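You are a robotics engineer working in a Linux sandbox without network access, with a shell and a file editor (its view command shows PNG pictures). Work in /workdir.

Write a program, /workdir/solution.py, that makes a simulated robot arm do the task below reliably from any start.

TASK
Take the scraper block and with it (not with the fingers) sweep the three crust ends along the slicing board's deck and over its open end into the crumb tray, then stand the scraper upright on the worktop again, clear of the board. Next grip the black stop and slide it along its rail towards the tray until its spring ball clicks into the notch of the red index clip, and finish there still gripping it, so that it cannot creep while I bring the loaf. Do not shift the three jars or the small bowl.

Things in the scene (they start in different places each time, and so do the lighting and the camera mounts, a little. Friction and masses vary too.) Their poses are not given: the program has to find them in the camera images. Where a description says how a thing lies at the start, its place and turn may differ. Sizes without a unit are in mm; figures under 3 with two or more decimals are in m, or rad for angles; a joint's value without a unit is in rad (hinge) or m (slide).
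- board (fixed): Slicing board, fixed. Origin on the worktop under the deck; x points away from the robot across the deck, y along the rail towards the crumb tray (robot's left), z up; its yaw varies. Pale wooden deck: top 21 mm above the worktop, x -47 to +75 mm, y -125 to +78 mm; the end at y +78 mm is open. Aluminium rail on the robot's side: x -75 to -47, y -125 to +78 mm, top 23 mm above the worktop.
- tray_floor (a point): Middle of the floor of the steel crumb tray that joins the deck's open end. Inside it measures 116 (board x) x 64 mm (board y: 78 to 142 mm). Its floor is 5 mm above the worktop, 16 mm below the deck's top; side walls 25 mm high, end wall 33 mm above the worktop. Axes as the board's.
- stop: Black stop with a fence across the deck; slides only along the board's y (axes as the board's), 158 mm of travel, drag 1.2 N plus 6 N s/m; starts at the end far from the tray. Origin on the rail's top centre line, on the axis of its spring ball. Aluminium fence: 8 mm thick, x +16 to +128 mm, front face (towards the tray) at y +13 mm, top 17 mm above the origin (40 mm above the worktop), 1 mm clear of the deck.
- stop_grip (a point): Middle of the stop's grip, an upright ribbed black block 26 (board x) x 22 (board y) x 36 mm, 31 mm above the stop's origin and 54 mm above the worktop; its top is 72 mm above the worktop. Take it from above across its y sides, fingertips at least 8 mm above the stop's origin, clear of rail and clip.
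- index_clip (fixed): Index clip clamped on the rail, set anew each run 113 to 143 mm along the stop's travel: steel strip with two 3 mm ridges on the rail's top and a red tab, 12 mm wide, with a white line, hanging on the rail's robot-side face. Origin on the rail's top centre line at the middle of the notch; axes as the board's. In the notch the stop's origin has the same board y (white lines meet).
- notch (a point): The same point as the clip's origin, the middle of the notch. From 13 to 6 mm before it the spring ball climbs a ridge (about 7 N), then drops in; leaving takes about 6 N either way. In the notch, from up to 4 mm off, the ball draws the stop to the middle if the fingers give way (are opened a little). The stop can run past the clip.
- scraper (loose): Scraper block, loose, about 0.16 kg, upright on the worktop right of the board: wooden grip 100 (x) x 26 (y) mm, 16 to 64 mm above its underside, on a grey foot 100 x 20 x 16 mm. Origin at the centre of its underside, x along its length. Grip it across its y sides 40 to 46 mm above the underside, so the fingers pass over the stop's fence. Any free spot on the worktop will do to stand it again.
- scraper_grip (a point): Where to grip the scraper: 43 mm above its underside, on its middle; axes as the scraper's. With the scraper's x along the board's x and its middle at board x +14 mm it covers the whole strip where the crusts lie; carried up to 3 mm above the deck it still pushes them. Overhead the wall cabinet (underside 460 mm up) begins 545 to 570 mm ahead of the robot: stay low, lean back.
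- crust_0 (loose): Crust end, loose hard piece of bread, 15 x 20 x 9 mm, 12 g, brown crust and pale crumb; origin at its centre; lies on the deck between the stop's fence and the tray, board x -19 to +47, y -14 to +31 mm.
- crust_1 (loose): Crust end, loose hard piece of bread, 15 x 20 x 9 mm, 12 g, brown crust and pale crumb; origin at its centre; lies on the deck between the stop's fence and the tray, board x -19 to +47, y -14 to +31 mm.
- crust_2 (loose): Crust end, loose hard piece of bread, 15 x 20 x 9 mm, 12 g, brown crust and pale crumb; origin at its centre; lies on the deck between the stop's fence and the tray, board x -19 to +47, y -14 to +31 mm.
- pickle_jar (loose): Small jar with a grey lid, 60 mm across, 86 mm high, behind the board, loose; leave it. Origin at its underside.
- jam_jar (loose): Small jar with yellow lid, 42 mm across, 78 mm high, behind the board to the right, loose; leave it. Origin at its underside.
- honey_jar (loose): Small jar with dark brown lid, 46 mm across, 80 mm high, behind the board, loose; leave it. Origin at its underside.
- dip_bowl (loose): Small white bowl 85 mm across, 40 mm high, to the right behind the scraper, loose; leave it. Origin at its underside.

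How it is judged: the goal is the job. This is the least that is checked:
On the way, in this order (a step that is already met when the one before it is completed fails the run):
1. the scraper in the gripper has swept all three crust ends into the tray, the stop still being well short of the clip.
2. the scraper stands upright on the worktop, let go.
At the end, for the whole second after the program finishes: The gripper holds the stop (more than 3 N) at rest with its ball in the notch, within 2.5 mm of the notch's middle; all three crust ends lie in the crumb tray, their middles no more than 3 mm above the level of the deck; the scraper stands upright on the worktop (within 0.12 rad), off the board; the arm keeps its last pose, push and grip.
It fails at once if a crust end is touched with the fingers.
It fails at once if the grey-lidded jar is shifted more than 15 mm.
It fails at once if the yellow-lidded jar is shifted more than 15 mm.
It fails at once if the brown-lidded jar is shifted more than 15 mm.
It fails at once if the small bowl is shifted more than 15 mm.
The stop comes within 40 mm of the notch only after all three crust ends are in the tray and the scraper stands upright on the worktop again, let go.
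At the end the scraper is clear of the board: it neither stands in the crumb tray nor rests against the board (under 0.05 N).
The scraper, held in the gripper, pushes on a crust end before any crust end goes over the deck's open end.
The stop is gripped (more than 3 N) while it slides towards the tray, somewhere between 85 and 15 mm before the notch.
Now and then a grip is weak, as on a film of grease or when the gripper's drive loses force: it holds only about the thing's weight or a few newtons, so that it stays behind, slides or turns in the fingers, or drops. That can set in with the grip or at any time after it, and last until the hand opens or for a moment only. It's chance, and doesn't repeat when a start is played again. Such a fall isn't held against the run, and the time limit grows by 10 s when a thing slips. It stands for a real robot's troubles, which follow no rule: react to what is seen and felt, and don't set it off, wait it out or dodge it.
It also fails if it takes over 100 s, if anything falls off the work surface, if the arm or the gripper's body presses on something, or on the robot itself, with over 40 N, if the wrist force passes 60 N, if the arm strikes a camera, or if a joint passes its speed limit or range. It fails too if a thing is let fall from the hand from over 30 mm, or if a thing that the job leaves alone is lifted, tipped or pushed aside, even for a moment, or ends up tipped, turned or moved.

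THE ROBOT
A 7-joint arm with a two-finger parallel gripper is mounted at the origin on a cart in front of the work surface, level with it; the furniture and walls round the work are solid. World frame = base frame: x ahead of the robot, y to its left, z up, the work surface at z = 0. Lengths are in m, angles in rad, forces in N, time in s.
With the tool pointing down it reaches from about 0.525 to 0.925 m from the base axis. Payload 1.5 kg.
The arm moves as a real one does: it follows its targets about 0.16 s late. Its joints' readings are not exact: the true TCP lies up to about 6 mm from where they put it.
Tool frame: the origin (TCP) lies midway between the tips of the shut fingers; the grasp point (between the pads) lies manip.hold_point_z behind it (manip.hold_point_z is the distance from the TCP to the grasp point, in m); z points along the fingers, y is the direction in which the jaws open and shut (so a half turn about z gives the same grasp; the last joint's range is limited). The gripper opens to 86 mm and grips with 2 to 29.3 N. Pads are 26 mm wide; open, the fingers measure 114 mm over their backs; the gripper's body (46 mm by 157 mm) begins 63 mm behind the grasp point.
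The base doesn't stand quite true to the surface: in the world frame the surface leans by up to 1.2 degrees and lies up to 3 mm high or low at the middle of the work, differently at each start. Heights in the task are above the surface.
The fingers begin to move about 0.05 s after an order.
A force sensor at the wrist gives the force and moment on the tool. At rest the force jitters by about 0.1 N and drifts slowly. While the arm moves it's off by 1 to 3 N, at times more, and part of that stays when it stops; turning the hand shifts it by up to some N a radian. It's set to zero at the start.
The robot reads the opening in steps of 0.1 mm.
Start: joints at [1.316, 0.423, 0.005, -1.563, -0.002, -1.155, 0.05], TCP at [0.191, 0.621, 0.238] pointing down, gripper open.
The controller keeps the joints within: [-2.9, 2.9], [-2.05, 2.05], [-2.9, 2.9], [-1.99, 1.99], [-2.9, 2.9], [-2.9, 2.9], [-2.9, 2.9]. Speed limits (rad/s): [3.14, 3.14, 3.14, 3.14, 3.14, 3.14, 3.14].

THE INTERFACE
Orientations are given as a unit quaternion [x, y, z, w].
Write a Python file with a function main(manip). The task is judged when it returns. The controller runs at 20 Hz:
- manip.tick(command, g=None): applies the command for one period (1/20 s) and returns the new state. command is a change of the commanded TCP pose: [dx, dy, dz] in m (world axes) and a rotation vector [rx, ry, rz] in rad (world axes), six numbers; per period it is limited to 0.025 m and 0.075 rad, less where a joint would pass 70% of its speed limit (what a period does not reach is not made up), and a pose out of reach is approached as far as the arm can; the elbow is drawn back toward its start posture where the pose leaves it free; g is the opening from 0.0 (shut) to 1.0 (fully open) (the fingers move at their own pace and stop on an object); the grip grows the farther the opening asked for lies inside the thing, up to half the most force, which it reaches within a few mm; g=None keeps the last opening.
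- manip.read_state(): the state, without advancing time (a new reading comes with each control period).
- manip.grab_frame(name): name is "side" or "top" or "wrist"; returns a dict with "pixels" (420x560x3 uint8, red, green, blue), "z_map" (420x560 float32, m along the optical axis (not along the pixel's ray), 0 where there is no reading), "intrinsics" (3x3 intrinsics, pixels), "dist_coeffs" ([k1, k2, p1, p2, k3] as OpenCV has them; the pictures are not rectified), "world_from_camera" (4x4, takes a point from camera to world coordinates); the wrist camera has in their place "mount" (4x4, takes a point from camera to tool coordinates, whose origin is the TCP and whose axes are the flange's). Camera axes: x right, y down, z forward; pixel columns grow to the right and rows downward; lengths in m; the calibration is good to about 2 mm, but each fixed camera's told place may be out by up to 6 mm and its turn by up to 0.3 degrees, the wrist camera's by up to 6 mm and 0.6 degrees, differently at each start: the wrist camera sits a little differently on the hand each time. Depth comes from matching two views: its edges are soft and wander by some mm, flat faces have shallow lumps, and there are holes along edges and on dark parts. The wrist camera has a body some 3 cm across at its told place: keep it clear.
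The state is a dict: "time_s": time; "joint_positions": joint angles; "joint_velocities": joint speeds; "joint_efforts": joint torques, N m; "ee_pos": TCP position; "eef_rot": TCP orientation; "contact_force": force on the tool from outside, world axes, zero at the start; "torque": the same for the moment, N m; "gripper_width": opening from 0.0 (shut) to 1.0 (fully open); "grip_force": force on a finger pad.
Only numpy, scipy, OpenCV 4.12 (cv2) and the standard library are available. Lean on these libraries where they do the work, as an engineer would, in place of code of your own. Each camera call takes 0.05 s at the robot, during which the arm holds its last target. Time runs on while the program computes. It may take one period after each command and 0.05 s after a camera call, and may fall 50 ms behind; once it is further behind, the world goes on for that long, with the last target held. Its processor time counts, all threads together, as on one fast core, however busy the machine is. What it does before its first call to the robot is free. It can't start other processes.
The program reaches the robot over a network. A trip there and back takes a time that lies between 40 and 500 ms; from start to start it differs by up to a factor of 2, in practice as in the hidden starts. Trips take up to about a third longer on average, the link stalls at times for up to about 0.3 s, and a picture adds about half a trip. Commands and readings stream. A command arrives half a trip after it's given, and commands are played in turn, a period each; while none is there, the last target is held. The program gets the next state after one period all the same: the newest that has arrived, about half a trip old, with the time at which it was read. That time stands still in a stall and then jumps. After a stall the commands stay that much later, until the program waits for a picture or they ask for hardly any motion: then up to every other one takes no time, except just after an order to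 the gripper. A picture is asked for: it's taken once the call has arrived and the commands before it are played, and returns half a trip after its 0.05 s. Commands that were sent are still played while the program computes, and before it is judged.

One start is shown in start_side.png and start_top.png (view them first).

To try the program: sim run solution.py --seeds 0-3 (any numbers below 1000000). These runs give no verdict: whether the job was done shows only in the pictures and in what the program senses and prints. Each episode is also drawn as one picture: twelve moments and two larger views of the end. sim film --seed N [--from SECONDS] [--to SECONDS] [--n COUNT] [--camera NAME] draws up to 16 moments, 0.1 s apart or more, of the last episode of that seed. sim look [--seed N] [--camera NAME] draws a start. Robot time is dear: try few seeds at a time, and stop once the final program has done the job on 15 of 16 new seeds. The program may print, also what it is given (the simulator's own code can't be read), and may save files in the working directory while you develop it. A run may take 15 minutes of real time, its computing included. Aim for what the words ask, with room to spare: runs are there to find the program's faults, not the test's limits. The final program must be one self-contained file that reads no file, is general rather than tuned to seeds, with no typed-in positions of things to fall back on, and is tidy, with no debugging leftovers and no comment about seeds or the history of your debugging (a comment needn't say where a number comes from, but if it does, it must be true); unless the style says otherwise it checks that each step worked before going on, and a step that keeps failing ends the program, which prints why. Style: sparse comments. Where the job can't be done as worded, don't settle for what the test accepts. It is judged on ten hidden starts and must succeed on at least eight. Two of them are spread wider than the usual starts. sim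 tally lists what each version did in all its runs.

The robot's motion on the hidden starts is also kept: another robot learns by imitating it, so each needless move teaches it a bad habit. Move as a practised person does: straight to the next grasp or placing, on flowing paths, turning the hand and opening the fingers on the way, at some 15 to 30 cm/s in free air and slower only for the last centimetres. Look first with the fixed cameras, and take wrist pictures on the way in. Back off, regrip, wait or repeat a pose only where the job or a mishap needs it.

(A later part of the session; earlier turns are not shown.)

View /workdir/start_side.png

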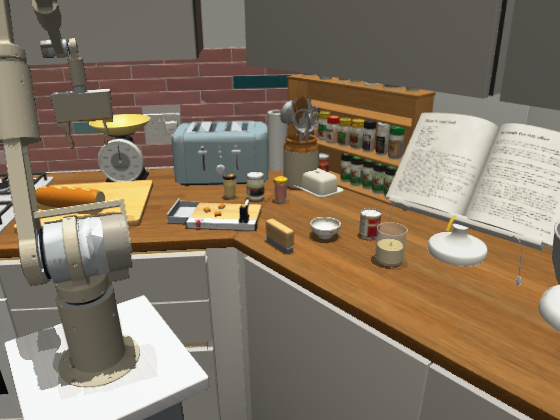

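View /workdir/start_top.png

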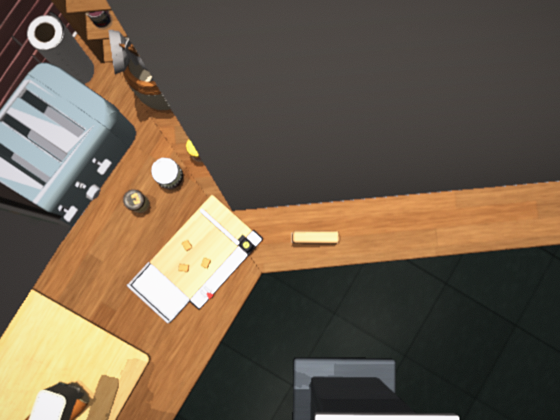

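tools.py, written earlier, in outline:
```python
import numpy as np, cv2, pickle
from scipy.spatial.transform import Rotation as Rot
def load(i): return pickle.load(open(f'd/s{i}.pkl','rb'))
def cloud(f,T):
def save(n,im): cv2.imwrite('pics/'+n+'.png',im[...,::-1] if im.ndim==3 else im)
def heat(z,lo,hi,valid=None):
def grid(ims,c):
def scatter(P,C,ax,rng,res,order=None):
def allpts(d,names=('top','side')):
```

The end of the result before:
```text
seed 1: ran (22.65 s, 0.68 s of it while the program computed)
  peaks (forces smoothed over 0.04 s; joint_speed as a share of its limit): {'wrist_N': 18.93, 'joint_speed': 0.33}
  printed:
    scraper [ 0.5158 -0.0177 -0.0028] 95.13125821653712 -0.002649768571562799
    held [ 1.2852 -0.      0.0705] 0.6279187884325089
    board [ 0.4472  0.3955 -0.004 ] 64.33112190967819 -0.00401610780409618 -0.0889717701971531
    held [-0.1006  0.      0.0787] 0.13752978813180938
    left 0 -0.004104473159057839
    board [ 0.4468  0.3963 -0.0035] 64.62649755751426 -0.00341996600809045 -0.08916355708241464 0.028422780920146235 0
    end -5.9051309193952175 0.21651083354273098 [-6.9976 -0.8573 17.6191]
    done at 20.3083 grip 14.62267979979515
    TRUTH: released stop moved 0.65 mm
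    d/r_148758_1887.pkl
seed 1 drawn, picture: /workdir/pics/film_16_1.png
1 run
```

View /workdir/pics/film_16_1.png

```bash
cd /workdir; cat > show.py <<'E'
import sys
from tools import *
np.set_printoptions(precision=1,suppress=True,linewidth=200)
log,pics=pickle.load(open('d/run%s.pkl'%sys.argv[1],'rb'))
t0,t1,k=(float(sys.argv[2]),float(sys.argv[3]),int(sys.argv[4])) if len(sys.argv)>2 else(0,0,1)
cmd=log[0][0]['ee_pos']+np.cumsum([l[1][:3] for l in log],0)
for (s,c,g),p in list(zip(log,cmd))[::k]:
  if t0<=s['time_s']<=t1:
    R=Rot.from_quat(s['eef_rot']).as_matrix();a=np.arctan2(R[0,1],-R[1,1]);Z=Rot.from_euler('z',a).as_matrix()
    print('%.2f'%s['time_s'],s['ee_pos']*1e3,'loc',s['ee_pos']@Z*1e3,'lag',(p-s['ee_pos'])@Z*1e3,'F',s['contact_force']@Z,'M',s['torque']@Z*10,'w %.1f g %.1f'%(s['gripper_width']*86,s['grip_force']),'q3 %.2f'%s['joint_positions'][2])
ims=[]
for n,f,a,b in pics[3:]:
    im=f['pixels'].copy();cv2.putText(im,'%.1f'%b['time_s'],(5,20),0,.7,(255,255,0),2);ims.append(im)
save('w',grid(ims,3 if len(ims)<10 else 4))
E
python3 show.py 1 0 30 2
```

View /workdir/pics/w.png

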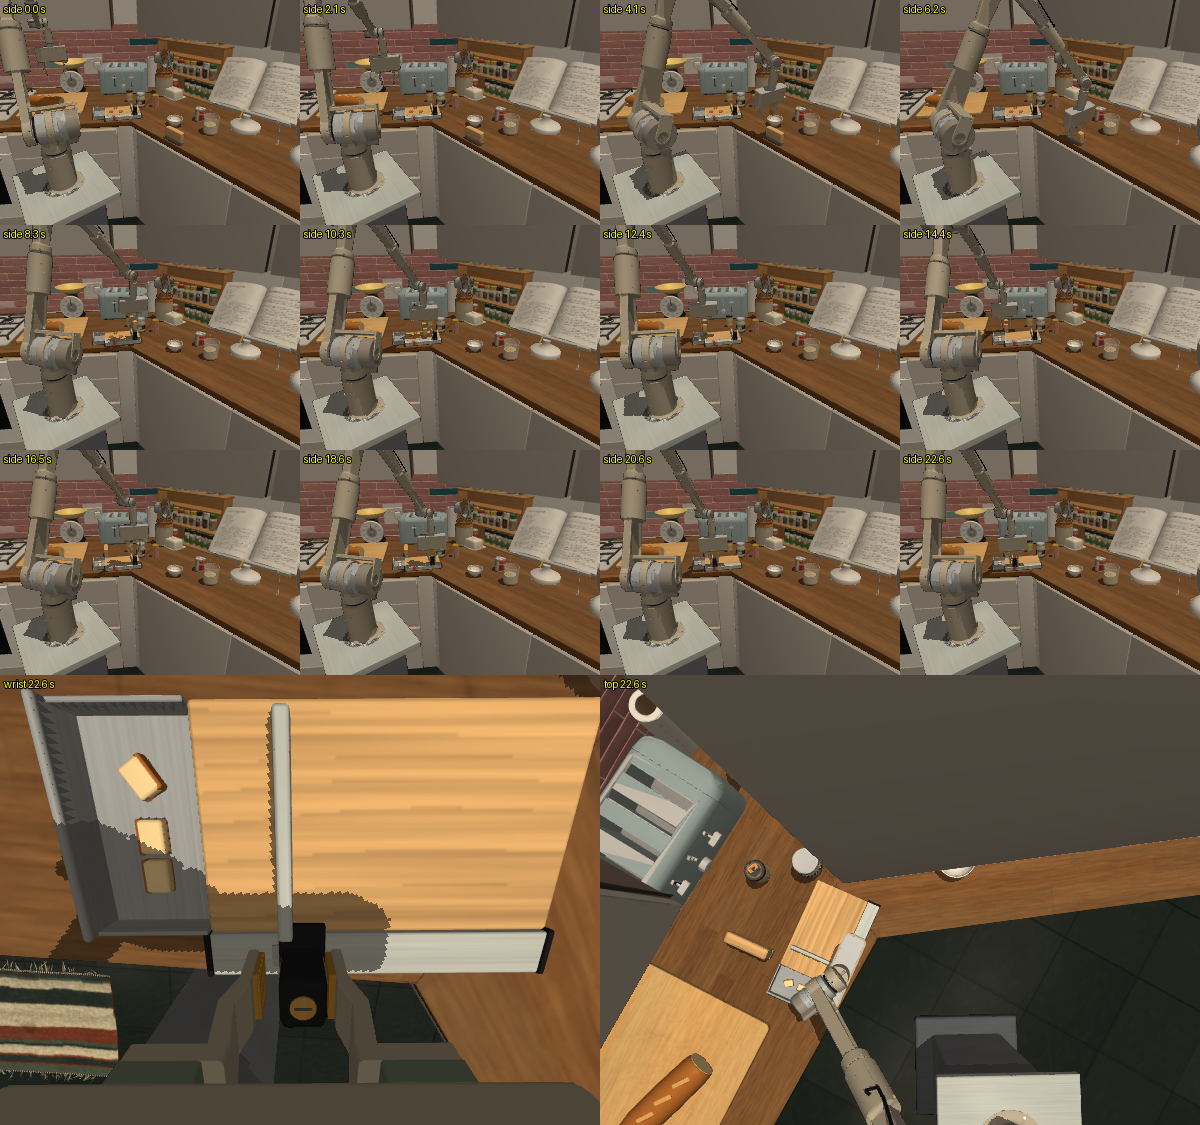

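```text
0.99 [191.1 620.7 238. ] loc [649.4   0.  238. ] lag [-0.2 -0.3 -0.1] F [ 0.   0.  -0.2] M [-0.1  0.  -0. ] w 86.0 g 0.0 q3 0.01
1.11 [191.1 620.6 238. ] loc [649.4   0.  238. ] lag [-2.6 -5.  -1.4] F [0.1 0.1 0. ] M [ 0. -0. -0.] w 86.0 g 0.0 q3 0.01
1.21 [191.1 620.6 238. ] loc [649.4   0.  238. ] lag [ -9.9 -19.1  -5.5] F [ 0.1 -0.  -0.5] M [ 0.   0.1 -0. ] w 75.8 g 0.0 q3 0.01
1.31 [192.  620.4 238.3] loc [649.4  -2.9 238.3] lag [-21.3 -39.5 -11.9] F [0.6 0.9 1.1] M [ 0.3 -0.3  0. ] w 60.6 g 0.0 q3 0.01
1.41 [198.2 613.8 235.5] loc [644.9 -11.  235.5] lag [-29.  -54.9 -15.7] F [1.2 0.2 0. ] M [ 0.6 -0.2  0.1] w 56.5 g 0.0 q3 0.00
1.47 [206.1 605.9 232.5] loc [639.8 -18.5 232.5] lag [-35.7 -68.3 -19.5] F [ 1.8  0.4 -1.4] M [ 0.3 -0.1  0. ] w 56.2 g 0.0 q3 -0.00
1.60 [228.1 584.7 225.2] loc [626.5 -38.6 225.2] lag [-33.3 -64.7 -18.8] F [ 2.3  2.3 -1.8] M [ 0.1  0.  -0. ] w 56.0 g 0.0 q3 -0.02
1.71 [247.5 565.7 218.5] loc [614.8 -58.  218.5] lag [-32.4 -64.  -18.7] F [-0.9  1.1 -1.1] M [-0.   0.2 -0. ] w 56.0 g 0.0 q3 -0.04
1.81 [266.1 547.4 212. ] loc [603.8 -76.8 212. ] lag [-32.  -64.3 -18.9] F [1.3 1.4 1.6] M [-0.   0.3  0. ] w 56.0 g 0.0 q3 -0.05
1.91 [284.8 529.  205.4] loc [593.1 -96.  205.4] lag [-31.5 -64.5 -18.9] F [ 1.3 -0.2  1.2] M [-0.1  0.4 -0. ] w 56.0 g 0.0 q3 -0.06
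2.01 [303.4 510.6 198.8] loc [ 582.6 -115.4  198.8] lag [-31.  -64.7 -18.9] F [-0.4  0.1 -0.7] M [0.  0.4 0. ] w 56.0 g 0.0 q3 -0.07
2.11 [322.  492.2 192.1] loc [ 572.5 -134.9  192.1] lag [-30.6 -65.  -18.9] F [ 0.2  1.5 -0.6] M [ 0.   0.5 -0. ] w 56.0 g 0.0 q3 -0.08
2.21 [340.6 473.9 185.5] loc [ 562.7 -154.7  185.5] lag [-30.1 -65.2 -18.9] F [ 2.4 -0.2 -1.3] M [-0.1  0.6  0.1] w 56.0 g 0.0 q3 -0.09
2.31 [359.1 455.5 178.9] loc [ 553.2 -174.5  178.9] lag [-29.7 -65.5 -18.9] F [ 0.5 -1.4  1.1] M [-0.   0.5  0. ] w 56.0 g 0.0 q3 -0.10
2.41 [377.7 437.2 173.2] loc [ 544.  -194.6  173.2] lag [-29.3 -65.7 -19.9] F [-1.4 -0.6  0.7] M [ 0.1  0.7 -0. ] w 56.0 g 0.0 q3 -0.11
2.50 [395.  420.6 169. ] loc [ 536.2 -213.1  169. ] lag [-30.  -67.9 -22.4] F [ 1.1 -0.5  0.2] M [-0.   0.8  0. ] w 56.0 g 0.0 q3 -0.12
2.61 [415.3 400.9 162.8] loc [ 527.1 -235.2  162.8] lag [-28.9 -66.  -22.8] F [-0.1  0.7  1.9] M [0.  0.8 0.1] w 56.0 g 0.0 q3 -0.12
2.71 [433.9 382.5 156.2] loc [ 518.9 -255.7  156.2] lag [-28.9 -65.8 -22.7] F [-2.5 -1.   0.4] M [-0.   0.9  0.1] w 56.0 g 0.0 q3 -0.13
2.80 [451.  365.7 150.2] loc [ 511.6 -274.6  150.2] lag [-33.1 -64.7 -22.2] F [-1.4  0.5  1.9] M [-0.  1.  0.] w 56.0 g 0.0 q3 -0.13
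2.91 [470.9 344.8 142.8] loc [ 502.4 -297.1  142.8] lag [-40.6 -54.2 -18.4] F [-1.1  0.4 -0.7] M [-0.1  1.  -0. ] w 56.0 g 0.0 q3 -0.13
3.01 [488.1 323.3 136.5] loc [ 490.4 -319.8  136.5] lag [-51.  -42.3 -14.5] F [-0.9  1.7 -1.2] M [-0.  1.  0.] w 56.0 g 0.0 q3 -0.13
3.11 [501.2 299.8 132.2] loc [ 470.1 -346.4  132.2] lag [-59.3 -31.9 -12.3] F [-1.3 -1.5 -0.8] M [-0.3  0.9 -0.1] w 56.0 g 0.0 q3 -0.13
3.20 [506.7 276.8 127.4] loc [ 441.5 -372.1  127.4] lag [-65.4 -27.4  -9.5] F [ 0.4 -1.8 -3. ] M [-0.2  1.  -0.1] w 56.0 g 0.0 q3 -0.12
3.31 [509.1 248.2 122.8] loc [ 399.3 -401.6  122.8] lag [-65.3 -22.9  -7.1] F [ 0.7  0.9 -1.1] M [-0.   1.1 -0. ] w 56.0 g 0.0 q3 -0.12
3.41 [510.1 221.5 120.4] loc [ 356.7 -426.7  120.4] lag [-66.5 -20.1  -6.8] F [-0.6 -1.5 -0.1] M [-0.1  1.2 -0.1] w 56.0 g 0.0 q3 -0.12
3.51 [510.5 196.4 118.3] loc [ 312.3 -449.   118.3] lag [-68.9 -18.   -6.7] F [-0.9  1.8  0.4] M [-0.1  1.2 -0.1] w 56.0 g 0.0 q3 -0.12
3.60 [510.8 173.9 116.2] loc [ 270.5 -466.9  116.2] lag [-73.9 -16.5  -6.8] F [-0.1  0.1 -2.8] M [ 0.1  1.  -0.1] w 56.0 g 0.0 q3 -0.12
3.71 [511.9 145.3 114.5] loc [ 219.7 -484.7  114.5] lag [-72.9 -12.6  -7.2] F [-0.2 -0.1 -0.8] M [-0.1  1.1 -0. ] w 56.0 g 0.0 q3 -0.12
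3.81 [513.3 118.5 114. ] loc [ 171.9 -498.   114. ] lag [-73.5  -9.   -8.8] F [-0.5 -1.2 -0.2] M [ 0.1  1.1 -0.1] w 56.0 g 0.0 q3 -0.13
3.89 [514.  96. 113.] loc [ 131.4 -506.1  113. ] lag [-77.4  -6.8  -9.8] F [-0.4  0.7 -1. ] M [-0.1  1.1 -0. ] w 56.0 g 0.0 q3 -0.13
3.99 [512.9  69.2 110. ] loc [  83.  -510.9  110. ] lag [-71.   -5.2  -8.4] F [ 0.8  1.7 -1. ] M [ 0.1  1.2 -0. ] w 56.0 g 0.0 q3 -0.13
4.11 [512.8  38.4 106.9] loc [  27.2 -513.5  106.9] lag [-49.6  -2.6  -6. ] F [ 0.5 -0.9 -0.6] M [-0.   1.3 -0. ] w 56.0 g 0.0 q3 -0.13
4.20 [513.7  16.3 105.2] loc [ -12.1 -513.8  105.2] lag [-29.   -1.3  -4.4] F [-0.6 -0.5 -0.3] M [-0.1  1.5 -0.2] w 56.0 g 0.0 q3 -0.13
4.31 [514.2  -2.2 103.7] loc [ -44.  -512.3  103.7] lag [-10.6  -1.5  -2.9] F [-0.7 -2.3 -0.9] M [-0.1  1.7 -0.2] w 56.0 g 0.0 q3 -0.13
4.41 [514.5  -9.6 103. ] loc [ -57.9 -511.3  103. ] lag [-3.2 -1.8 -2.3] F [ 0.4 -0.5  0.5] M [ 0.1  1.4 -0.1] w 56.0 g 0.0 q3 -0.13
4.51 [515.3 -11.5 102.6] loc [ -63.1 -511.5  102.6] lag [-1.2 -1.2 -1.8] F [ 0.6 -1.  -0.2] M [-0.   1.2 -0.1] w 56.0 g 0.0 q3 -0.13
4.92 [516.7 -11.9 101.3] loc [ -65.9 -512.6  101.3] lag [-0.8  0.2 -0.7] F [ 0.6 -1.  -0.5] M [-0.   1.1 -0.1] w 56.0 g 0.0 q3 -0.13
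5.02 [516.7 -12.  101.3] loc [ -66.  -512.6  101.3] lag [-0.9  0.2 -3.7] F [ 0.4 -0.8 -0.2] M [-0.1  1.1 -0.2] w 56.0 g 0.0 q3 -0.13
5.11 [516.7 -12.2 101.2] loc [ -66.  -512.6  101.2] lag [ -1.7   0.2 -12.6] F [ 0.5 -1.  -0.3] M [-0.   1.1 -0.1] w 56.0 g 0.0 q3 -0.13
5.22 [517.  -12.7  99.7] loc [ -66.8 -512.8   99.7] lag [ -2.3   0.5 -24.3] F [ 1.  -1.  -0.2] M [-0.1  1.  -0.1] w 56.0 g 0.0 q3 -0.13
5.32 [519.2 -13.7  94.5] loc [ -66.4 -515.1   94.5] lag [ -2.    2.7 -31.2] F [ 0.3 -0.2  0.4] M [-0.1  1.  -0.1] w 56.0 g 0.0 q3 -0.13
5.42 [519.8 -14.8  85. ] loc [ -65.2 -516.    85. ] lag [ -1.    3.3 -31.6] F [ 0.1 -0.9 -1.3] M [-0.1  1.  -0.1] w 56.0 g 0.0 q3 -0.13
5.51 [518.7 -16.   73.8] loc [ -63.8 -515.    73.8] lag [  0.1   2.2 -29.5] F [ 0.4 -1.1 -0. ] M [-0.1  1.1 -0.1] w 56.0 g 0.0 q3 -0.13
5.62 [517.3 -17.3  61.2] loc [ -62.8 -513.8   61.2] lag [  1.3   0.9 -25.3] F [ 1.5 -0.7 -0.6] M [ 0.   1.1 -0.2] w 56.0 g 0.0 q3 -0.13
5.71 [516.8 -17.5  52.1] loc [ -62.4 -513.3   52.1] lag [  1.4   0.5 -21.7] F [ 0.2 -0.2 -1.9] M [-0.1  1.2 -0.1] w 56.0 g 0.0 q3 -0.13
5.82 [516.7 -16.7  42.4] loc [ -62.1 -513.2   42.4] lag [  0.6   0.4 -13.9] F [ 0.6 -0.3 -1.1] M [-0.2  1.1 -0.2] w 56.0 g 0.0 q3 -0.13
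5.92 [516.4 -16.1  35.1] loc [ -61.9 -512.9   35.1] lag [ 0.   0.2 -6.8] F [ 1.1 -0.3 -1.1] M [-0.1  1.1 -0.1] w 56.0 g 0.0 q3 -0.13
6.02 [516.2 -15.9  30.8] loc [ -61.8 -512.7   30.8] lag [-0.3  0.  -2.5] F [ 0.9 -0.8 -0.6] M [-0.1  1.1 -0.1] w 56.0 g 0.0 q3 -0.12
6.12 [516.3 -15.8  29.3] loc [ -61.8 -512.9   29.3] lag [-0.4  0.2 -1. ] F [ 0.7 -1.1 -0.4] M [-0.1  1.  -0.2] w 54.8 g 0.0 q3 -0.12
6.22 [516.5 -15.7  29.2] loc [ -61.8 -513.1   29.2] lag [-0.4  0.4 -0.8] F [ 0.6 -0.9 -0.2] M [-0.1  1.1 -0.1] w 41.9 g 0.0 q3 -0.12
6.32 [516.5 -15.7  29.1] loc [ -61.8 -513.    29.1] lag [-0.4  0.4 -0.8] F [ 0.6 -0.1  1.6] M [-0.6  0.  -0. ] w 25.9 g 7.8 q3 -0.12
6.41 [516.6 -15.7  29.1] loc [ -61.8 -513.1   29.1] lag [-0.4  0.4 -0.6] F [ 0.4 -0.9  0.8] M [ 0.   0.6 -0.3] w 25.9 g 14.6 q3 -0.12
6.52 [516.6 -15.7  29.1] loc [ -61.8 -513.1   29.1] lag [-0.4  0.4  2.4] F [ 0.4 -0.9  0.6] M [-0.1  0.7 -0.3] w 25.9 g 14.6 q3 -0.12
6.62 [516.6 -15.7  29.1] loc [ -61.8 -513.1   29.1] lag [-0.5  0.2 11.6] F [ 0.4 -0.9  0.6] M [-0.1  0.8 -0.3] w 25.9 g 14.6 q3 -0.12
6.69 [516.6 -15.7  29.1] loc [ -61.8 -513.1   29.1] lag [ 0.9 -0.1 25. ] F [ 0.3 -1.1  0.5] M [-0.4  1.1 -0.2] w 25.9 g 14.6 q3 -0.12
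6.81 [514.3 -14.9  31.3] loc [ -60.8 -510.9   31.3] lag [ 8.7 -2.8 34.6] F [ 0.4 -0.7 -4.3] M [-0.1  2.3 -0.1] w 25.9 g 14.6 q3 -0.12
6.92 [512.6 -13.   41.4] loc [ -58.9 -509.4   41.4] lag [26.  -5.1 32.3] F [ 1.3  0.9 -3.4] M [ 0.2  1.8 -0. ] w 25.9 g 14.6 q3 -0.13
7.02 [514.   -9.8  55.1] loc [ -51.7 -511.5   55.1] lag [48.6 -4.  24.2] F [-0.7 -0.4 -2.5] M [ 0.   2.5 -0.1] w 25.9 g 14.6 q3 -0.14
7.12 [515.6   1.6  66.9] loc [ -31.7 -514.6   66.9] lag [63.8 -1.1 17.6] F [ 2.1  0.4 -1.1] M [ 0.2  2.3 -0. ] w 25.9 g 14.6 q3 -0.14
7.22 [517.1  22.1  75.8] loc [   0.5 -517.6   75.8] lag [70.   3.1 13.9] F [ 0.  -1.3 -3.6] M [-0.3  2.1 -0.2] w 25.9 g 14.6 q3 -0.15
7.30 [516.2  43.3  81. ] loc [  33.7 -516.9   81. ] lag [75.1  5.1 13.9] F [-2.3 -0.6 -3.1] M [-0.1  1.8 -0.1] w 25.9 g 14.6 q3 -0.16
7.41 [514.4  72.   86.8] loc [  79.4 -513.4   86.8] lag [72.7  7.2 13.4] F [-1.7  0.1 -1.9] M [-0.   1.8 -0.1] w 25.9 g 14.6 q3 -0.17
7.51 [512.8  98.5  92. ] loc [ 122.1 -507.7   92. ] lag [72.3  9.3 13.4] F [-1.7 -0.5 -1.3] M [-0.2  1.7 -0. ] w 25.9 g 14.6 q3 -0.17
7.61 [510.2 125.1  96.7] loc [ 165.3 -498.6   96.7] lag [72.  10.5 13.1] F [-0.5 -0.1 -3.5] M [-0.2  1.7 -0.1] w 25.9 g 14.6 q3 -0.18
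7.71 [506.3 151.2 100.6] loc [ 207.3 -486.   100.6] lag [72.6 10.6 11.5] F [-0.8 -0.5 -2.2] M [ 0.1  1.8 -0. ] w 25.9 g 14.6 q3 -0.18
7.82 [504.3 179.5 105.6] loc [ 252.1 -472.2  105.6] lag [70.8 12.5  7.1] F [0.3 1.8 0.8] M [0.  1.7 0. ] w 25.9 g 14.6 q3 -0.18
7.92 [503.  206.1 109.7] loc [ 293.3 -457.6  109.7] lag [70.7 15.1  3. ] F [-1.5  1.1 -0.8] M [-0.1  1.8 -0.1] w 25.9 g 14.6 q3 -0.18
8.02 [502.  233.  113.8] loc [ 334.3 -441.   113.8] lag [70.1 18.  -1.1] F [ 1.3  1.3 -0. ] M [-0.1  1.7 -0.1] w 25.9 g 14.6 q3 -0.19
8.10 [500.8 255.4 115.3] loc [ 367.9 -425.1  115.3] lag [73.9 21.4 -2.5] F [-0.   1.6 -1.2] M [-0.1  1.7 -0.1] w 25.9 g 14.6 q3 -0.19
8.19 [499.2 280.  115.6] loc [ 403.9 -405.6  115.6] lag [75.2 24.1 -2.8] F [ 1.1  0.6 -3.6] M [-0.   1.8  0. ] w 25.9 g 14.6 q3 -0.19
8.32 [497.1 313.5 115.6] loc [ 451.6 -376.2  115.6] lag [64.  23.1 -2.8] F [-1.3  1.3 -2.1] M [-0.1  1.8 -0.1] w 25.9 g 14.6 q3 -0.20
8.42 [495.5 340.3 115.7] loc [ 488.3 -350.5  115.7] lag [49.8 19.3 -2.8] F [-0.4 -0.5  0. ] M [-0.   1.6  0.1] w 25.9 g 14.6 q3 -0.20
8.51 [493.9 363.7 115.7] loc [ 518.8 -327.2  115.7] lag [30.8 11.9 -2.8] F [-0.1 -0.2 -2.8] M [ 0.1  1.3 -0.1] w 25.9 g 14.6 q3 -0.21
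8.61 [492.3 383.8 115.6] loc [ 543.6 -306.9  115.6] lag [12.7  3.4 -2.8] F [ 1.3  1.1 -3.6] M [0.3 1.  0.1] w 25.9 g 14.6 q3 -0.21
8.70 [491.4 393.9 115.5] loc [ 555.9 -296.   115.5] lag [ 3.7 -1.3 -2.7] F [-0.1  0.5 -3. ] M [0.5 1.2 0.1] w 25.9 g 14.6 q3 -0.21
8.82 [492.5 396.7 115.1] loc [ 561.5 -291.   115.1] lag [ 0.7 -1.4 -2.2] F [-0.9 -0.  -2.3] M [-0.   1.7  0. ] w 25.9 g 14.6 q3 -0.21
9.19 [495.1 395.5 113.9] loc [ 563.4 -289.9  113.9] lag [ 0.7  1.4 -1.2] F [-0.8 -0.  -1.9] M [-0.   1.7  0. ] w 25.9 g 14.6 q3 -0.21
9.30 [494.7 396.4 113.6] loc [ 563.7 -289.9  113.6] lag [-0.3 -0.3 -3.7] F [-0.4  0.2 -2.1] M [0.  1.7 0. ] w 25.9 g 14.6 q3 -0.20
9.40 [494.6 396.8 113.4] loc [ 563.9 -289.9  113.4] lag [ -1.8  -3.4 -12.1] F [-0.7  0.4 -2.4] M [0.  1.8 0.1] w 25.9 g 14.6 q3 -0.20
9.50 [495.3 397.1 112.2] loc [ 564.7 -290.1  112.2] lag [ -3.9  -6.8 -23.8] F [-0.8  0.5 -2.3] M [0.  1.7 0. ] w 25.9 g 14.6 q3 -0.20
9.58 [497.1 396.8 108.8] loc [ 565.9 -290.4  108.8] lag [ -5.5  -7.9 -32.6] F [ 0.1  1.  -0.5] M [0.2 1.6 0.1] w 25.9 g 14.6 q3 -0.19
9.70 [501.2 394.9  98.4] loc [ 568.3 -290.2   98.4] lag [ -5.8  -4.3 -32.3] F [-0.6 -0.7 -1. ] M [-0.1  1.4  0. ] w 25.9 g 14.6 q3 -0.19
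9.80 [502.8 391.6  85.4] loc [ 568.1 -288.8   85.4] lag [ -3.6  -0.7 -27.8] F [-1.4 -0.6 -0. ] M [-0.1  1.7  0.1] w 25.9 g 14.6 q3 -0.18
9.89 [503.3 389.2  74.1] loc [ 567.5 -287.6   74.1] lag [ -1.7   4.9 -22. ] F [-1.4 -0.4 -2.1] M [-0.2  1.8 -0.1] w 25.9 g 14.6 q3 -0.18
9.98 [503.1 388.4  64.8] loc [ 567.2 -286.7   64.8] lag [ -0.9  13.7 -14.6] F [-0.2  0.  -2.9] M [-0.2  1.7  0. ] w 25.9 g 14.6 q3 -0.17
10.09 [501.  389.   56.6] loc [ 567.  -284.2   56.6] lag [-0.5 22.4 -6.4] F [-0.1 -0.5 -2.4] M [0.1 1.5 0. ] w 25.9 g 14.6 q3 -0.16
10.19 [496.8 389.8  52.3] loc [ 566.6 -278.9   52.3] lag [ 0.5 29.3 -1.9] F [-0.2 -0.  -0.7] M [-0.5  1.8 -0. ] w 25.9 g 14.6 q3 -0.16
10.29 [488.7 393.5  49.1] loc [ 566.6 -269.6   49.1] lag [ 0.7 31.4  1.5] F [-1.4 -4.2  1.2] M [-2.6  0.7 -0.6] w 25.9 g 14.6 q3 -0.16
10.40 [477.8 400.9  49.3] loc [ 567.9 -258.    49.3] lag [-1.2 29.3  1.5] F [-0.6 -1.4  0.4] M [-2.   1.7 -0. ] w 25.9 g 14.6 q3 -0.16
10.50 [465.8 407.5  49.6] loc [ 567.8 -246.2   49.6] lag [-1.8 26.7  1.4] F [-0.7 -1.8 -0.2] M [-1.6  2.   0. ] w 25.9 g 14.6 q3 -0.16
10.60 [454.7 412.8  49.8] loc [ 567.4 -234.8   49.8] lag [-1.7 25.3  1.4] F [-0.1 -1.5 -1.2] M [-0.9  1.7 -0. ] w 25.9 g 14.6 q3 -0.16
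10.70 [444.7 416.6  50. ] loc [ 566.8 -223.7   50. ] lag [-0.9 25.7  1.4] F [-1.3  0.  -1.3] M [-0.3  1.7 -0. ] w 25.9 g 14.6 q3 -0.17
10.79 [436.1 420.1  50.3] loc [ 566.6 -213.8   50.3] lag [-0.3 27.4  1.3] F [ 0.1  1.2 -2.5] M [-0.2  1.7 -0.1] w 25.9 g 14.6 q3 -0.17
10.90 [426.2 424.9  51. ] loc [ 566.8 -202.3   51. ] lag [-0.4 27.4  0.7] F [-0.2  0.2 -1.4] M [-0.3  1.7 -0.1] w 25.9 g 14.6 q3 -0.18
10.99 [417.7 429.1  51.6] loc [ 567.  -192.5   51.6] lag [-0.5 27.1  0.4] F [-1.5 -0.5 -1.6] M [-0.2  1.7 -0. ] w 25.9 g 14.6 q3 -0.18
11.09 [408.1 433.7  52. ] loc [ 567.1 -181.8   52. ] lag [-0.5 21.7  0.1] F [-2.1  0.5 -1.6] M [-0.1  1.7  0. ] w 25.9 g 14.6 q3 -0.19
11.19 [399.4 438.   52.2] loc [ 567.2 -172.1   52.2] lag [-0.6 13.3 -0.2] F [-0.7  0.9 -1.5] M [-0.   1.6  0. ] w 25.9 g 14.6 q3 -0.19
11.30 [391.9 441.6  52.4] loc [ 567.2 -164.1   52.4] lag [-0.7  5.  -0.4] F [-0.3  1.3 -2. ] M [0.3 1.7 0. ] w 25.9 g 14.6 q3 -0.20
11.39 [388.5 443.3  52.5] loc [ 567.2 -160.5   52.5] lag [-0.7  1.3 -0.4] F [-0.8  0.  -2.8] M [0.2 1.7 0.1] w 25.9 g 14.6 q3 -0.20
11.50 [387.6 443.6  52.5] loc [ 567.3 -159.    52.5] lag [-0.7  0.3 -0.5] F [-0.8  0.1 -2.3] M [0.  1.6 0. ] w 25.9 g 14.6 q3 -0.20
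11.82 [387.7 443.4  52.5] loc [ 567.3 -158.5   52.5] lag [-0.5  0.4  0.4] F [-0.8 -0.  -2.3] M [-0.1  1.6  0. ] w 25.9 g 14.6 q3 -0.20
11.93 [387.7 443.4  52.5] loc [ 567.3 -158.5   52.5] lag [-0.4  0.3  5.1] F [-0.8  0.  -2.3] M [-0.1  1.6 -0.1] w 25.9 g 14.6 q3 -0.20
12.02 [387.6 443.6  52.7] loc [ 567.3 -158.4   52.7] lag [ 1.1 -0.  13.5] F [-0.7 -0.7 -2.5] M [-0.1  1.7  0. ] w 25.9 g 14.6 q3 -0.20
12.11 [387.3 443.4  54.3] loc [ 567.  -158.3   54.3] lag [ 9.4 -0.7 18.9] F [-0.4 -0.  -3.3] M [-0.1  1.7  0.1] w 25.9 g 14.6 q3 -0.20
12.22 [386.1 441.9  59.1] loc [ 565.2 -157.6   59.1] lag [27.4 -1.8 16.3] F [-1.  -0.2 -1.8] M [0.1 2.3 0. ] w 25.9 g 14.6 q3 -0.21
12.32 [387.9 444.8  66.6] loc [ 568.8 -157.7   66.6] lag [43.7 -2.2  8.8] F [-2.1 -0.2 -2.9] M [-0.1  2.3  0.1] w 25.9 g 14.6 q3 -0.21
12.42 [394.1 455.7  75.1] loc [ 581.2 -158.7   75.1] lag [51.2 -2.1  0.1] F [-2.5  0.6 -0.1] M [-0.   2.1  0.1] w 25.9 g 14.6 q3 -0.21
12.53 [404.  472.1  79.8] loc [ 600.5 -159.9   79.8] lag [52.1 -1.  -4.7] F [-1.3  1.1 -0.7] M [ 0.1  1.8 -0. ] w 25.9 g 14.6 q3 -0.21
12.62 [413.8 486.   80.6] loc [ 617.7 -160.8   80.6] lag [55.2  1.2 -5.8] F [-0.6 -0.3 -1.5] M [0.1 1.7 0.1] w 25.9 g 14.6 q3 -0.21
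12.72 [424.5 504.   80.7] loc [ 638.8 -161.9   80.7] lag [51.4  2.5 -7.8] F [-2.9  0.1 -0.9] M [-0.3  1.8 -0.1] w 25.9 g 14.6 q3 -0.21
12.82 [432.6 522.7  80.5] loc [ 658.7 -162.5   80.5] lag [ 40.7   1.3 -14. ] F [-1.1  0.4 -1.5] M [0.1 1.6 0. ] w 25.9 g 14.6 q3 -0.20
12.93 [440.9 539.9  79.8] loc [ 677.7 -163.2   79.8] lag [ 23.9   1.4 -23.5] F [ 0.5 -1.2 -0.1] M [0.1 1.3 0. ] w 25.9 g 14.6 q3 -0.19
13.03 [447.7 553.1  76.5] loc [ 692.5 -163.9   76.5] lag [  9.2   1.9 -30.1] F [-0.4  1.1 -1. ] M [-0.1  1.   0. ] w 25.9 g 14.6 q3 -0.18
13.12 [450.  559.7  67.7] loc [ 699.3 -163.6   67.7] lag [  2.2   1.3 -28.6] F [ 1.1  0.5 -0.8] M [-0.   1.1 -0. ] w 25.9 g 14.6 q3 -0.17
13.22 [450.1 561.7  56. ] loc [ 701.1 -163.    56. ] lag [  0.3   0.6 -22.1] F [-0.6 -1.1 -1.8] M [0.1 1.8 0.1] w 25.9 g 14.6 q3 -0.15
13.32 [451.  563.3  47.7] loc [ 702.9 -163.    47.7] lag [ -1.6   0.7 -17.8] F [ 0.5 -0.2 -2.6] M [-0.   1.6  0.1] w 25.9 g 14.6 q3 -0.14
13.42 [451.4 564.   40.9] loc [ 703.8 -163.    40.9] lag [ -2.4   0.9 -13. ] F [-1.3  0.2 -2.6] M [-0.   1.5 -0. ] w 25.9 g 14.6 q3 -0.13
13.52 [450.9 563.5  35.1] loc [ 703.2 -162.6   35.1] lag [-1.8  0.7 -7.5] F [-1.   0.1 -2.4] M [-0.1  1.7  0. ] w 25.9 g 14.6 q3 -0.12
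13.62 [450.4 563.   30.8] loc [ 702.5 -162.3   30.8] lag [-1.1  0.4 -3.2] F [-0.8 -0.  -2.2] M [-0.1  1.7 -0. ] w 25.9 g 14.6 q3 -0.12
13.72 [450.1 562.8  29. ] loc [ 702.2 -162.2   29. ] lag [-0.8  0.3 -1.4] F [-0.8  0.2 -2.4] M [0.  1.6 0. ] w 25.9 g 14.6 q3 -0.11
13.82 [450.1 562.8  28.2] loc [ 702.1 -162.2   28.2] lag [-0.7  0.2 -0.7] F [-0.9 -0.3 -2.5] M [0.  1.7 0. ] w 25.9 g 14.6 q3 -0.11
13.93 [450.3 562.9  28. ] loc [ 702.4 -162.2   28. ] lag [-1.   0.4 -0.4] F [-3.   1.3  6.3] M [2.6 2.7 0.5] w 25.9 g 14.7 q3 -0.10
14.03 [450.4 562.9  27.2] loc [ 702.4 -162.4   27.2] lag [-1.   0.4  0.4] F [-0.7  0.  -0.4] M [-0.2  0.8  0.1] w 32.5 g 0.0 q3 -0.10
14.12 [449.8 562.6  26.3] loc [ 701.8 -162.2   26.3] lag [-0.4  0.1  2.5] F [-0.8  0.  -0.4] M [-0.1  1.1  0. ] w 42.1 g 0.0 q3 -0.09
14.22 [449.5 562.3  25.7] loc [ 701.4 -162.    25.7] lag [ 0.  -0.2  9.3] F [-0.8  0.1 -0.4] M [-0.1  1.  -0. ] w 43.7 g 0.0 q3 -0.09
14.32 [449.6 562.4  26.8] loc [ 701.6 -162.    26.8] lag [-0.  -0.4 21. ] F [-0.7  0.6 -0.3] M [-0.1  1.1 -0. ] w 44.0 g 0.0 q3 -0.08
14.43 [449.8 562.5  30.5] loc [ 701.8 -162.1   30.5] lag [-0.3 -0.7 32.9] F [-0.7  0.1 -0.9] M [-0.1  1.1 -0. ] w 44.0 g 0.0 q3 -0.08
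14.53 [449.2 561.6  38.7] loc [ 700.7 -161.9   38.7] lag [-2.2 -3.4 38.5] F [-0.2  1.  -0.9] M [-0.   1.1  0.1] w 44.0 g 0.0 q3 -0.08
14.62 [448.6 560.4  50.2] loc [ 699.3 -161.8   50.2] lag [-11.9 -11.9  35.2] F [-0.1  0.4 -0.7] M [0.  1.3 0.1] w 44.0 g 0.0 q3 -0.08
14.72 [449.7 559.7  66.9] loc [ 699.1 -163.8   66.9] lag [-30.7 -24.7  21.2] F [-0.6  1.  -0.2] M [ 0.2  0.9 -0. ] w 44.0 g 0.0 q3 -0.08
14.82 [452.9 554.8  80.7] loc [ 696.  -168.5   80.7] lag [-49.1 -35.8   8.2] F [-0.3 -0.1  0.1] M [0.2 0.4 0.1] w 44.0 g 0.0 q3 -0.07
14.92 [457.2 541.4  88.3] loc [ 685.6 -179.    88.3] lag [-60.5 -42.2   1.4] F [0.3 0.4 0.1] M [0.1 0.4 0.1] w 44.0 g 0.0 q3 -0.07
15.00 [460.5 521.7  89.8] loc [ 669.3 -190.4   89.8] lag [-65.8 -46.9   0.6] F [-1.  -1.   1.9] M [ 0.   0.8 -0. ] w 44.0 g 0.0 q3 -0.07
15.12 [465.4 488.9  89.8] loc [ 641.8 -209.2   89.8] lag [-60.  -44.5   1.5] F [-1.2  0.2 -1. ] M [-0.   0.9  0. ] w 44.0 g 0.0 q3 -0.07
15.22 [469.5 463.4  90.1] loc [ 620.1 -224.9   90.1] lag [-60.4 -45.8   1.9] F [-0.8  0.5 -1.6] M [0.  0.7 0.1] w 44.0 g 0.0 q3 -0.07
15.32 [474.2 439.4  90.7] loc [ 600.4 -239.7   90.7] lag [-62.5 -47.3   2. ] F [ 0.5  1.2 -2.1] M [0.  0.6 0. ] w 44.0 g 0.0 q3 -0.08
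15.43 [480.  410.7  91.6] loc [ 577.  -257.2   91.6] lag [-60.5 -45.6   1.9] F [-2.  -0.4  2. ] M [-0.1  0.5 -0. ] w 44.0 g 0.0 q3 -0.08
15.53 [485.4 384.2  92.4] loc [ 555.4 -273.4   92.4] lag [-56.4 -42.5   1.7] F [0.1 1.8 0.6] M [-0.   0.4  0.1] w 44.0 g 0.0 q3 -0.09
15.62 [490.2 360.1  93.1] loc [ 535.7 -288.1   93.1] lag [-45.6 -34.4   1.3] F [-0.9  0.9 -0.2] M [-0.1  0.4  0.1] w 44.0 g 0.0 q3 -0.10
15.72 [495.6 333.6  93.9] loc [ 514.5 -303.6   93.9] lag [-25.8 -19.5   0.6] F [-0.6  0.2 -1.5] M [-0.3  0.6 -0.1] w 44.0 g 0.0 q3 -0.11
15.82 [499.4 316.1  94.4] loc [ 501.  -313.6   94.4] lag [-11.7  -8.6   0. ] F [-0.5 -0.2 -1. ] M [-0.3  0.5  0. ] w 44.0 g 0.0 q3 -0.12
15.93 [501.5 306.8  94.8] loc [ 493.8 -319.    94.8] lag [-4.2 -2.7 -0.3] F [-0.5 -0.5  0.1] M [-0.4  0.4  0.1] w 44.0 g 0.0 q3 -0.12
16.02 [502.  304.1  94.9] loc [ 491.2 -321.1   94.9] lag [-1.9 -1.1 -0.4] F [-0.4  0.4  0. ] M [-0.1  0.2 -0. ] w 44.0 g 0.0 q3 -0.12
16.63 [502.3 302.5  95. ] loc [ 489.9 -322.3   95. ] lag [-0.7 -0.1 -0.6] F [-0.3  0.3 -0.1] M [-0.1  0.1  0.1] w 44.0 g 0.0 q3 -0.12
16.74 [502.3 302.5  95. ] loc [ 489.9 -322.3   95. ] lag [-0.6 -0.1 -3.1] F [-0.2  0.3  0.1] M [-0.   0.   0.1] w 44.0 g 0.0 q3 -0.12
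16.84 [502.4 302.4  94.9] loc [ 489.8 -322.3   94.9] lag [ -0.3  -0.2 -10.1] F [-0.3  0.2 -0.2] M [-0.   0.1  0.1] w 44.0 g 0.0 q3 -0.12
16.94 [502.4 302.   94.7] loc [ 489.7 -322.2   94.7] lag [  0.1  -0.1 -19.8] F [-0.4  0.3  0.5] M [0.1 0.2 0. ] w 44.0 g 0.0 q3 -0.12
17.04 [503.8 301.7  92.9] loc [ 490.4 -323.2   92.9] lag [ -0.3   1.4 -27.5] F [-0.4  0.3  0.5] M [0. 0. 0.] w 44.0 g 0.0 q3 -0.12
17.14 [504.9 300.4  85.3] loc [ 489.6 -324.7   85.3] lag [  0.4   3.  -28.9] F [ 0.   0.6 -0. ] M [-0.   0.   0.1] w 44.0 g 0.0 q3 -0.12
17.24 [504.5 299.8  74.6] loc [ 488.9 -324.7   74.6] lag [  1.    3.1 -26.6] F [-1.1 -0.3 -1.1] M [-0.1  0.1 -0. ] w 44.0 g 0.0 q3 -0.12
17.34 [503.5 300.7  64.1] loc [ 488.7 -324.3   64.1] lag [  0.6   1.9 -21.8] F [-1.4  0.  -1.7] M [-0.   0.1  0. ] w 44.0 g 0.0 q3 -0.11
17.44 [502.9 301.5  54.7] loc [ 488.7 -323.9   54.7] lag [  0.1   1.  -14.4] F [-0.6  0.4  0.3] M [-0.   0.1 -0. ] w 44.0 g 0.0 q3 -0.11
17.52 [502.5 301.8  48.7] loc [ 488.7 -323.7   48.7] lag [-0.   0.5 -8.6] F [ 0.3 -0.2 -0.4] M [0.  0.1 0.1] w 44.0 g 0.0 q3 -0.11
17.64 [502.1 302.1  42.5] loc [ 488.6 -323.4   42.5] lag [-0.1  0.1 -2.4] F [-0.6  0.7 -0.4] M [ 0.   0.1 -0.1] w 44.0 g 0.0 q3 -0.11
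17.74 [502.2 302.3  41. ] loc [ 488.8 -323.5   41. ] lag [-0.3  0.1 -0.9] F [ 0.1  0.5 -0.1] M [-0.1  0.1  0. ] w 44.0 g 0.0 q3 -0.11
17.84 [502.4 302.5  40.9] loc [ 489.1 -323.6   40.9] lag [-0.6  0.1 -0.8] F [-0.1  0.3  0.1] M [-0.1  0.1 -0. ] w 33.7 g 0.0 q3 -0.11
17.94 [502.2 302.7  40.8] loc [ 488.9 -323.8   40.8] lag [-0.7 -0.1 -0.7] F [-0.7  0.2  1.5] M [1.9 0.8 0.9] w 21.9 g 14.7 q3 -0.10
18.03 [502.2 302.7  40.8] loc [ 488.9 -323.8   40.8] lag [-0.7  0.1 -0.7] F [-0.9  0.4  1.5] M [2.1 0.7 1. ] w 21.9 g 14.6 q3 -0.10
18.14 [502.2 302.7  40.8] loc [ 488.9 -323.8   40.8] lag [-0.7  2.7 -0.7] F [-0.9  0.4  1.4] M [2.  0.7 1. ] w 21.9 g 14.6 q3 -0.10
18.24 [502.2 302.7  40.8] loc [ 488.9 -323.8   40.8] lag [-0.7 10.6 -0.5] F [-0.8  0.4  1.5] M [2.  0.7 1. ] w 21.9 g 14.6 q3 -0.10
18.34 [502.2 302.7  40.8] loc [ 488.9 -323.7   40.8] lag [-0.7 22.7 -0.3] F [-0.5  0.8  5.1] M [2.9 0.3 1.1] w 21.9 g 14.7 q3 -0.10
18.44 [501.  303.3  40.8] loc [ 489.5 -321.6   40.8] lag [-0.8 34.3 -0. ] F [-4.2 -2.  14. ] M [-1.1  6.5  2.7] w 21.9 g 14.7 q3 -0.11
18.53 [495.2 306.   40.9] loc [ 489.5 -315.    40.9] lag [-0.7 40.9  0.1] F [-6.1 -1.6 16. ] M [-1.6  8.1  3.1] w 22.0 g 14.7 q3 -0.11
18.64 [484.4 311.   41.1] loc [ 489.3 -303.2   41.1] lag [-0.7 42.   0.1] F [-5.9 -2.5 15. ] M [-1.5  7.8  2.7] w 21.9 g 14.7 q3 -0.11
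18.73 [474.  315.9  41.3] loc [ 489.1 -292.    41.3] lag [-0.6 43.5  0.1] F [-6.9 -2.1 15.5] M [-1.1  7.6  2. ] w 21.9 g 14.7 q3 -0.11
18.83 [462.2 321.4  41.5] loc [ 488.9 -279.1   41.5] lag [-0.5 42.8  0.1] F [-5.5 -1.7 15.7] M [-1.2  8.   1.9] w 21.9 g 14.7 q3 -0.11
18.94 [449.4 327.3  41.8] loc [ 488.8 -264.9   41.8] lag [-0.4 38.   0. ] F [-6.6 -2.3 15.7] M [-1.5  8.5  2. ] w 21.9 g 14.7 q3 -0.11
19.04 [437.7 332.8  42. ] loc [ 488.7 -252.    42. ] lag [-0.3 30.5 -0.1] F [-7.3 -1.3 16.1] M [-1.6  8.9  1.9] w 21.9 g 14.7 q3 -0.12
19.14 [426.9 337.8  42.2] loc [ 488.5 -240.3   42.2] lag [-0.2 22.2 -0.3] F [-8.2 -2.2 15.8] M [-1.7  9.3  1.7] w 21.9 g 14.6 q3 -0.12
19.24 [418.6 341.7  42.4] loc [ 488.4 -231.3   42.4] lag [-0.1 16.6 -0.4] F [-6.7 -2.6 17. ] M [-1.6  9.5  1.5] w 21.9 g 14.6 q3 -0.13
19.34 [413.3 344.2  42.5] loc [ 488.3 -225.4   42.5] lag [-0.1 14.2 -0.4] F [-7.3 -1.3 16.9] M [-1.6  9.6  1.4] w 21.9 g 14.6 q3 -0.14
19.44 [409.6 345.9  42.5] loc [ 488.3 -221.3   42.5] lag [-0.  13.1 -0.4] F [-7.2 -2.  17.6] M [-1.6  9.7  1.6] w 21.9 g 14.6 q3 -0.14
19.52 [406.9 347.2  42.6] loc [ 488.3 -218.2   42.6] lag [-0.  11.8 -0.4] F [-7.5 -1.8 17.6] M [-1.6  9.8  1.7] w 21.9 g 14.6 q3 -0.15
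19.63 [406.  347.6  42.6] loc [ 488.6 -216.7   42.6] lag [-0.1 11.3 -0.5] F [-4.7 -9.1  9.2] M [-11.8   6.5   2.1] w 22.0 g 14.7 q3 -0.15
19.74 [404.9 348.2  42.7] loc [ 488.9 -214.7   42.7] lag [-0.1 10.  -0.5] F [-3.8 -8.8  8.1] M [-11.5   4.9   2.8] w 22.0 g 14.7 q3 -0.16
19.84 [402.9 349.1  42.7] loc [ 488.9 -212.5   42.7] lag [-0.   7.8 -0.5] F [-6.1 -6.5 14.1] M [-7.2  8.9  2.6] w 22.0 g 14.7 q3 -0.16
19.92 [401.7 349.6  42.7] loc [ 488.8 -211.5   42.7] lag [-0.   6.6 -0.5] F [-6.6 -5.1 15.8] M [-5.6  9.8  2.5] w 22.0 g 14.7 q3 -0.16
20.04 [400.5 350.2  42.7] loc [ 488.7 -210.3   42.7] lag [-0.   5.2 -0.5] F [-6.8 -2.2 16.7] M [-2.9 10.2  2.3] w 22.0 g 14.6 q3 -0.16
20.40 [399.5 350.6  42.7] loc [ 488.6 -209.5   42.7] lag [ 0.   4.2 -0.6] F [-6.9 -0.9 17. ] M [-0.9 10.2  2. ] w 22.0 g 14.6 q3 -0.16
20.50 [398.9 351.2  42.1] loc [ 489.4 -207.3   42.1] lag [-0.3  3.4  0. ] F [ 0.7  0.9 -1.6] M [ 0.7 -0.4 -0. ] w 23.8 g 0.0 q3 -0.16
20.58 [397.6 351.   41.6] loc [ 488.5 -206.4   41.6] lag [0.5 2.3 0.5] F [-0.9 -0.   0. ] M [-0.1  0.  -0.1] w 30.4 g 0.0 q3 -0.16
20.71 [396.7 351.5  41.5] loc [ 488.3 -206.2   41.5] lag [0.5 1.2 0.7] F [-0.4 -0.1  0.1] M [ 0.  0. -0.] w 31.9 g 0.0 q3 -0.16
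20.80 [396.3 352.   41.5] loc [ 488.3 -206.    41.5] lag [0.2 0.6 0.7] F [-0.6  0.  -0. ] M [-0.1  0.1 -0. ] w 32.0 g 0.0 q3 -0.16
20.91 [395.9 352.3  41.5] loc [ 488.4 -205.9   41.5] lag [0.  0.2 0.7] F [-0.8  0.1 -0.2] M [-0.   0.1  0. ] w 32.0 g 0.0 q3 -0.16
21.01 [395.8 352.5  41.5] loc [ 488.4 -205.9   41.5] lag [-0.   0.   0.7] F [-0.3  0.1 -0. ] M [-0.1  0.1  0. ] w 32.0 g 0.0 q3 -0.16
```

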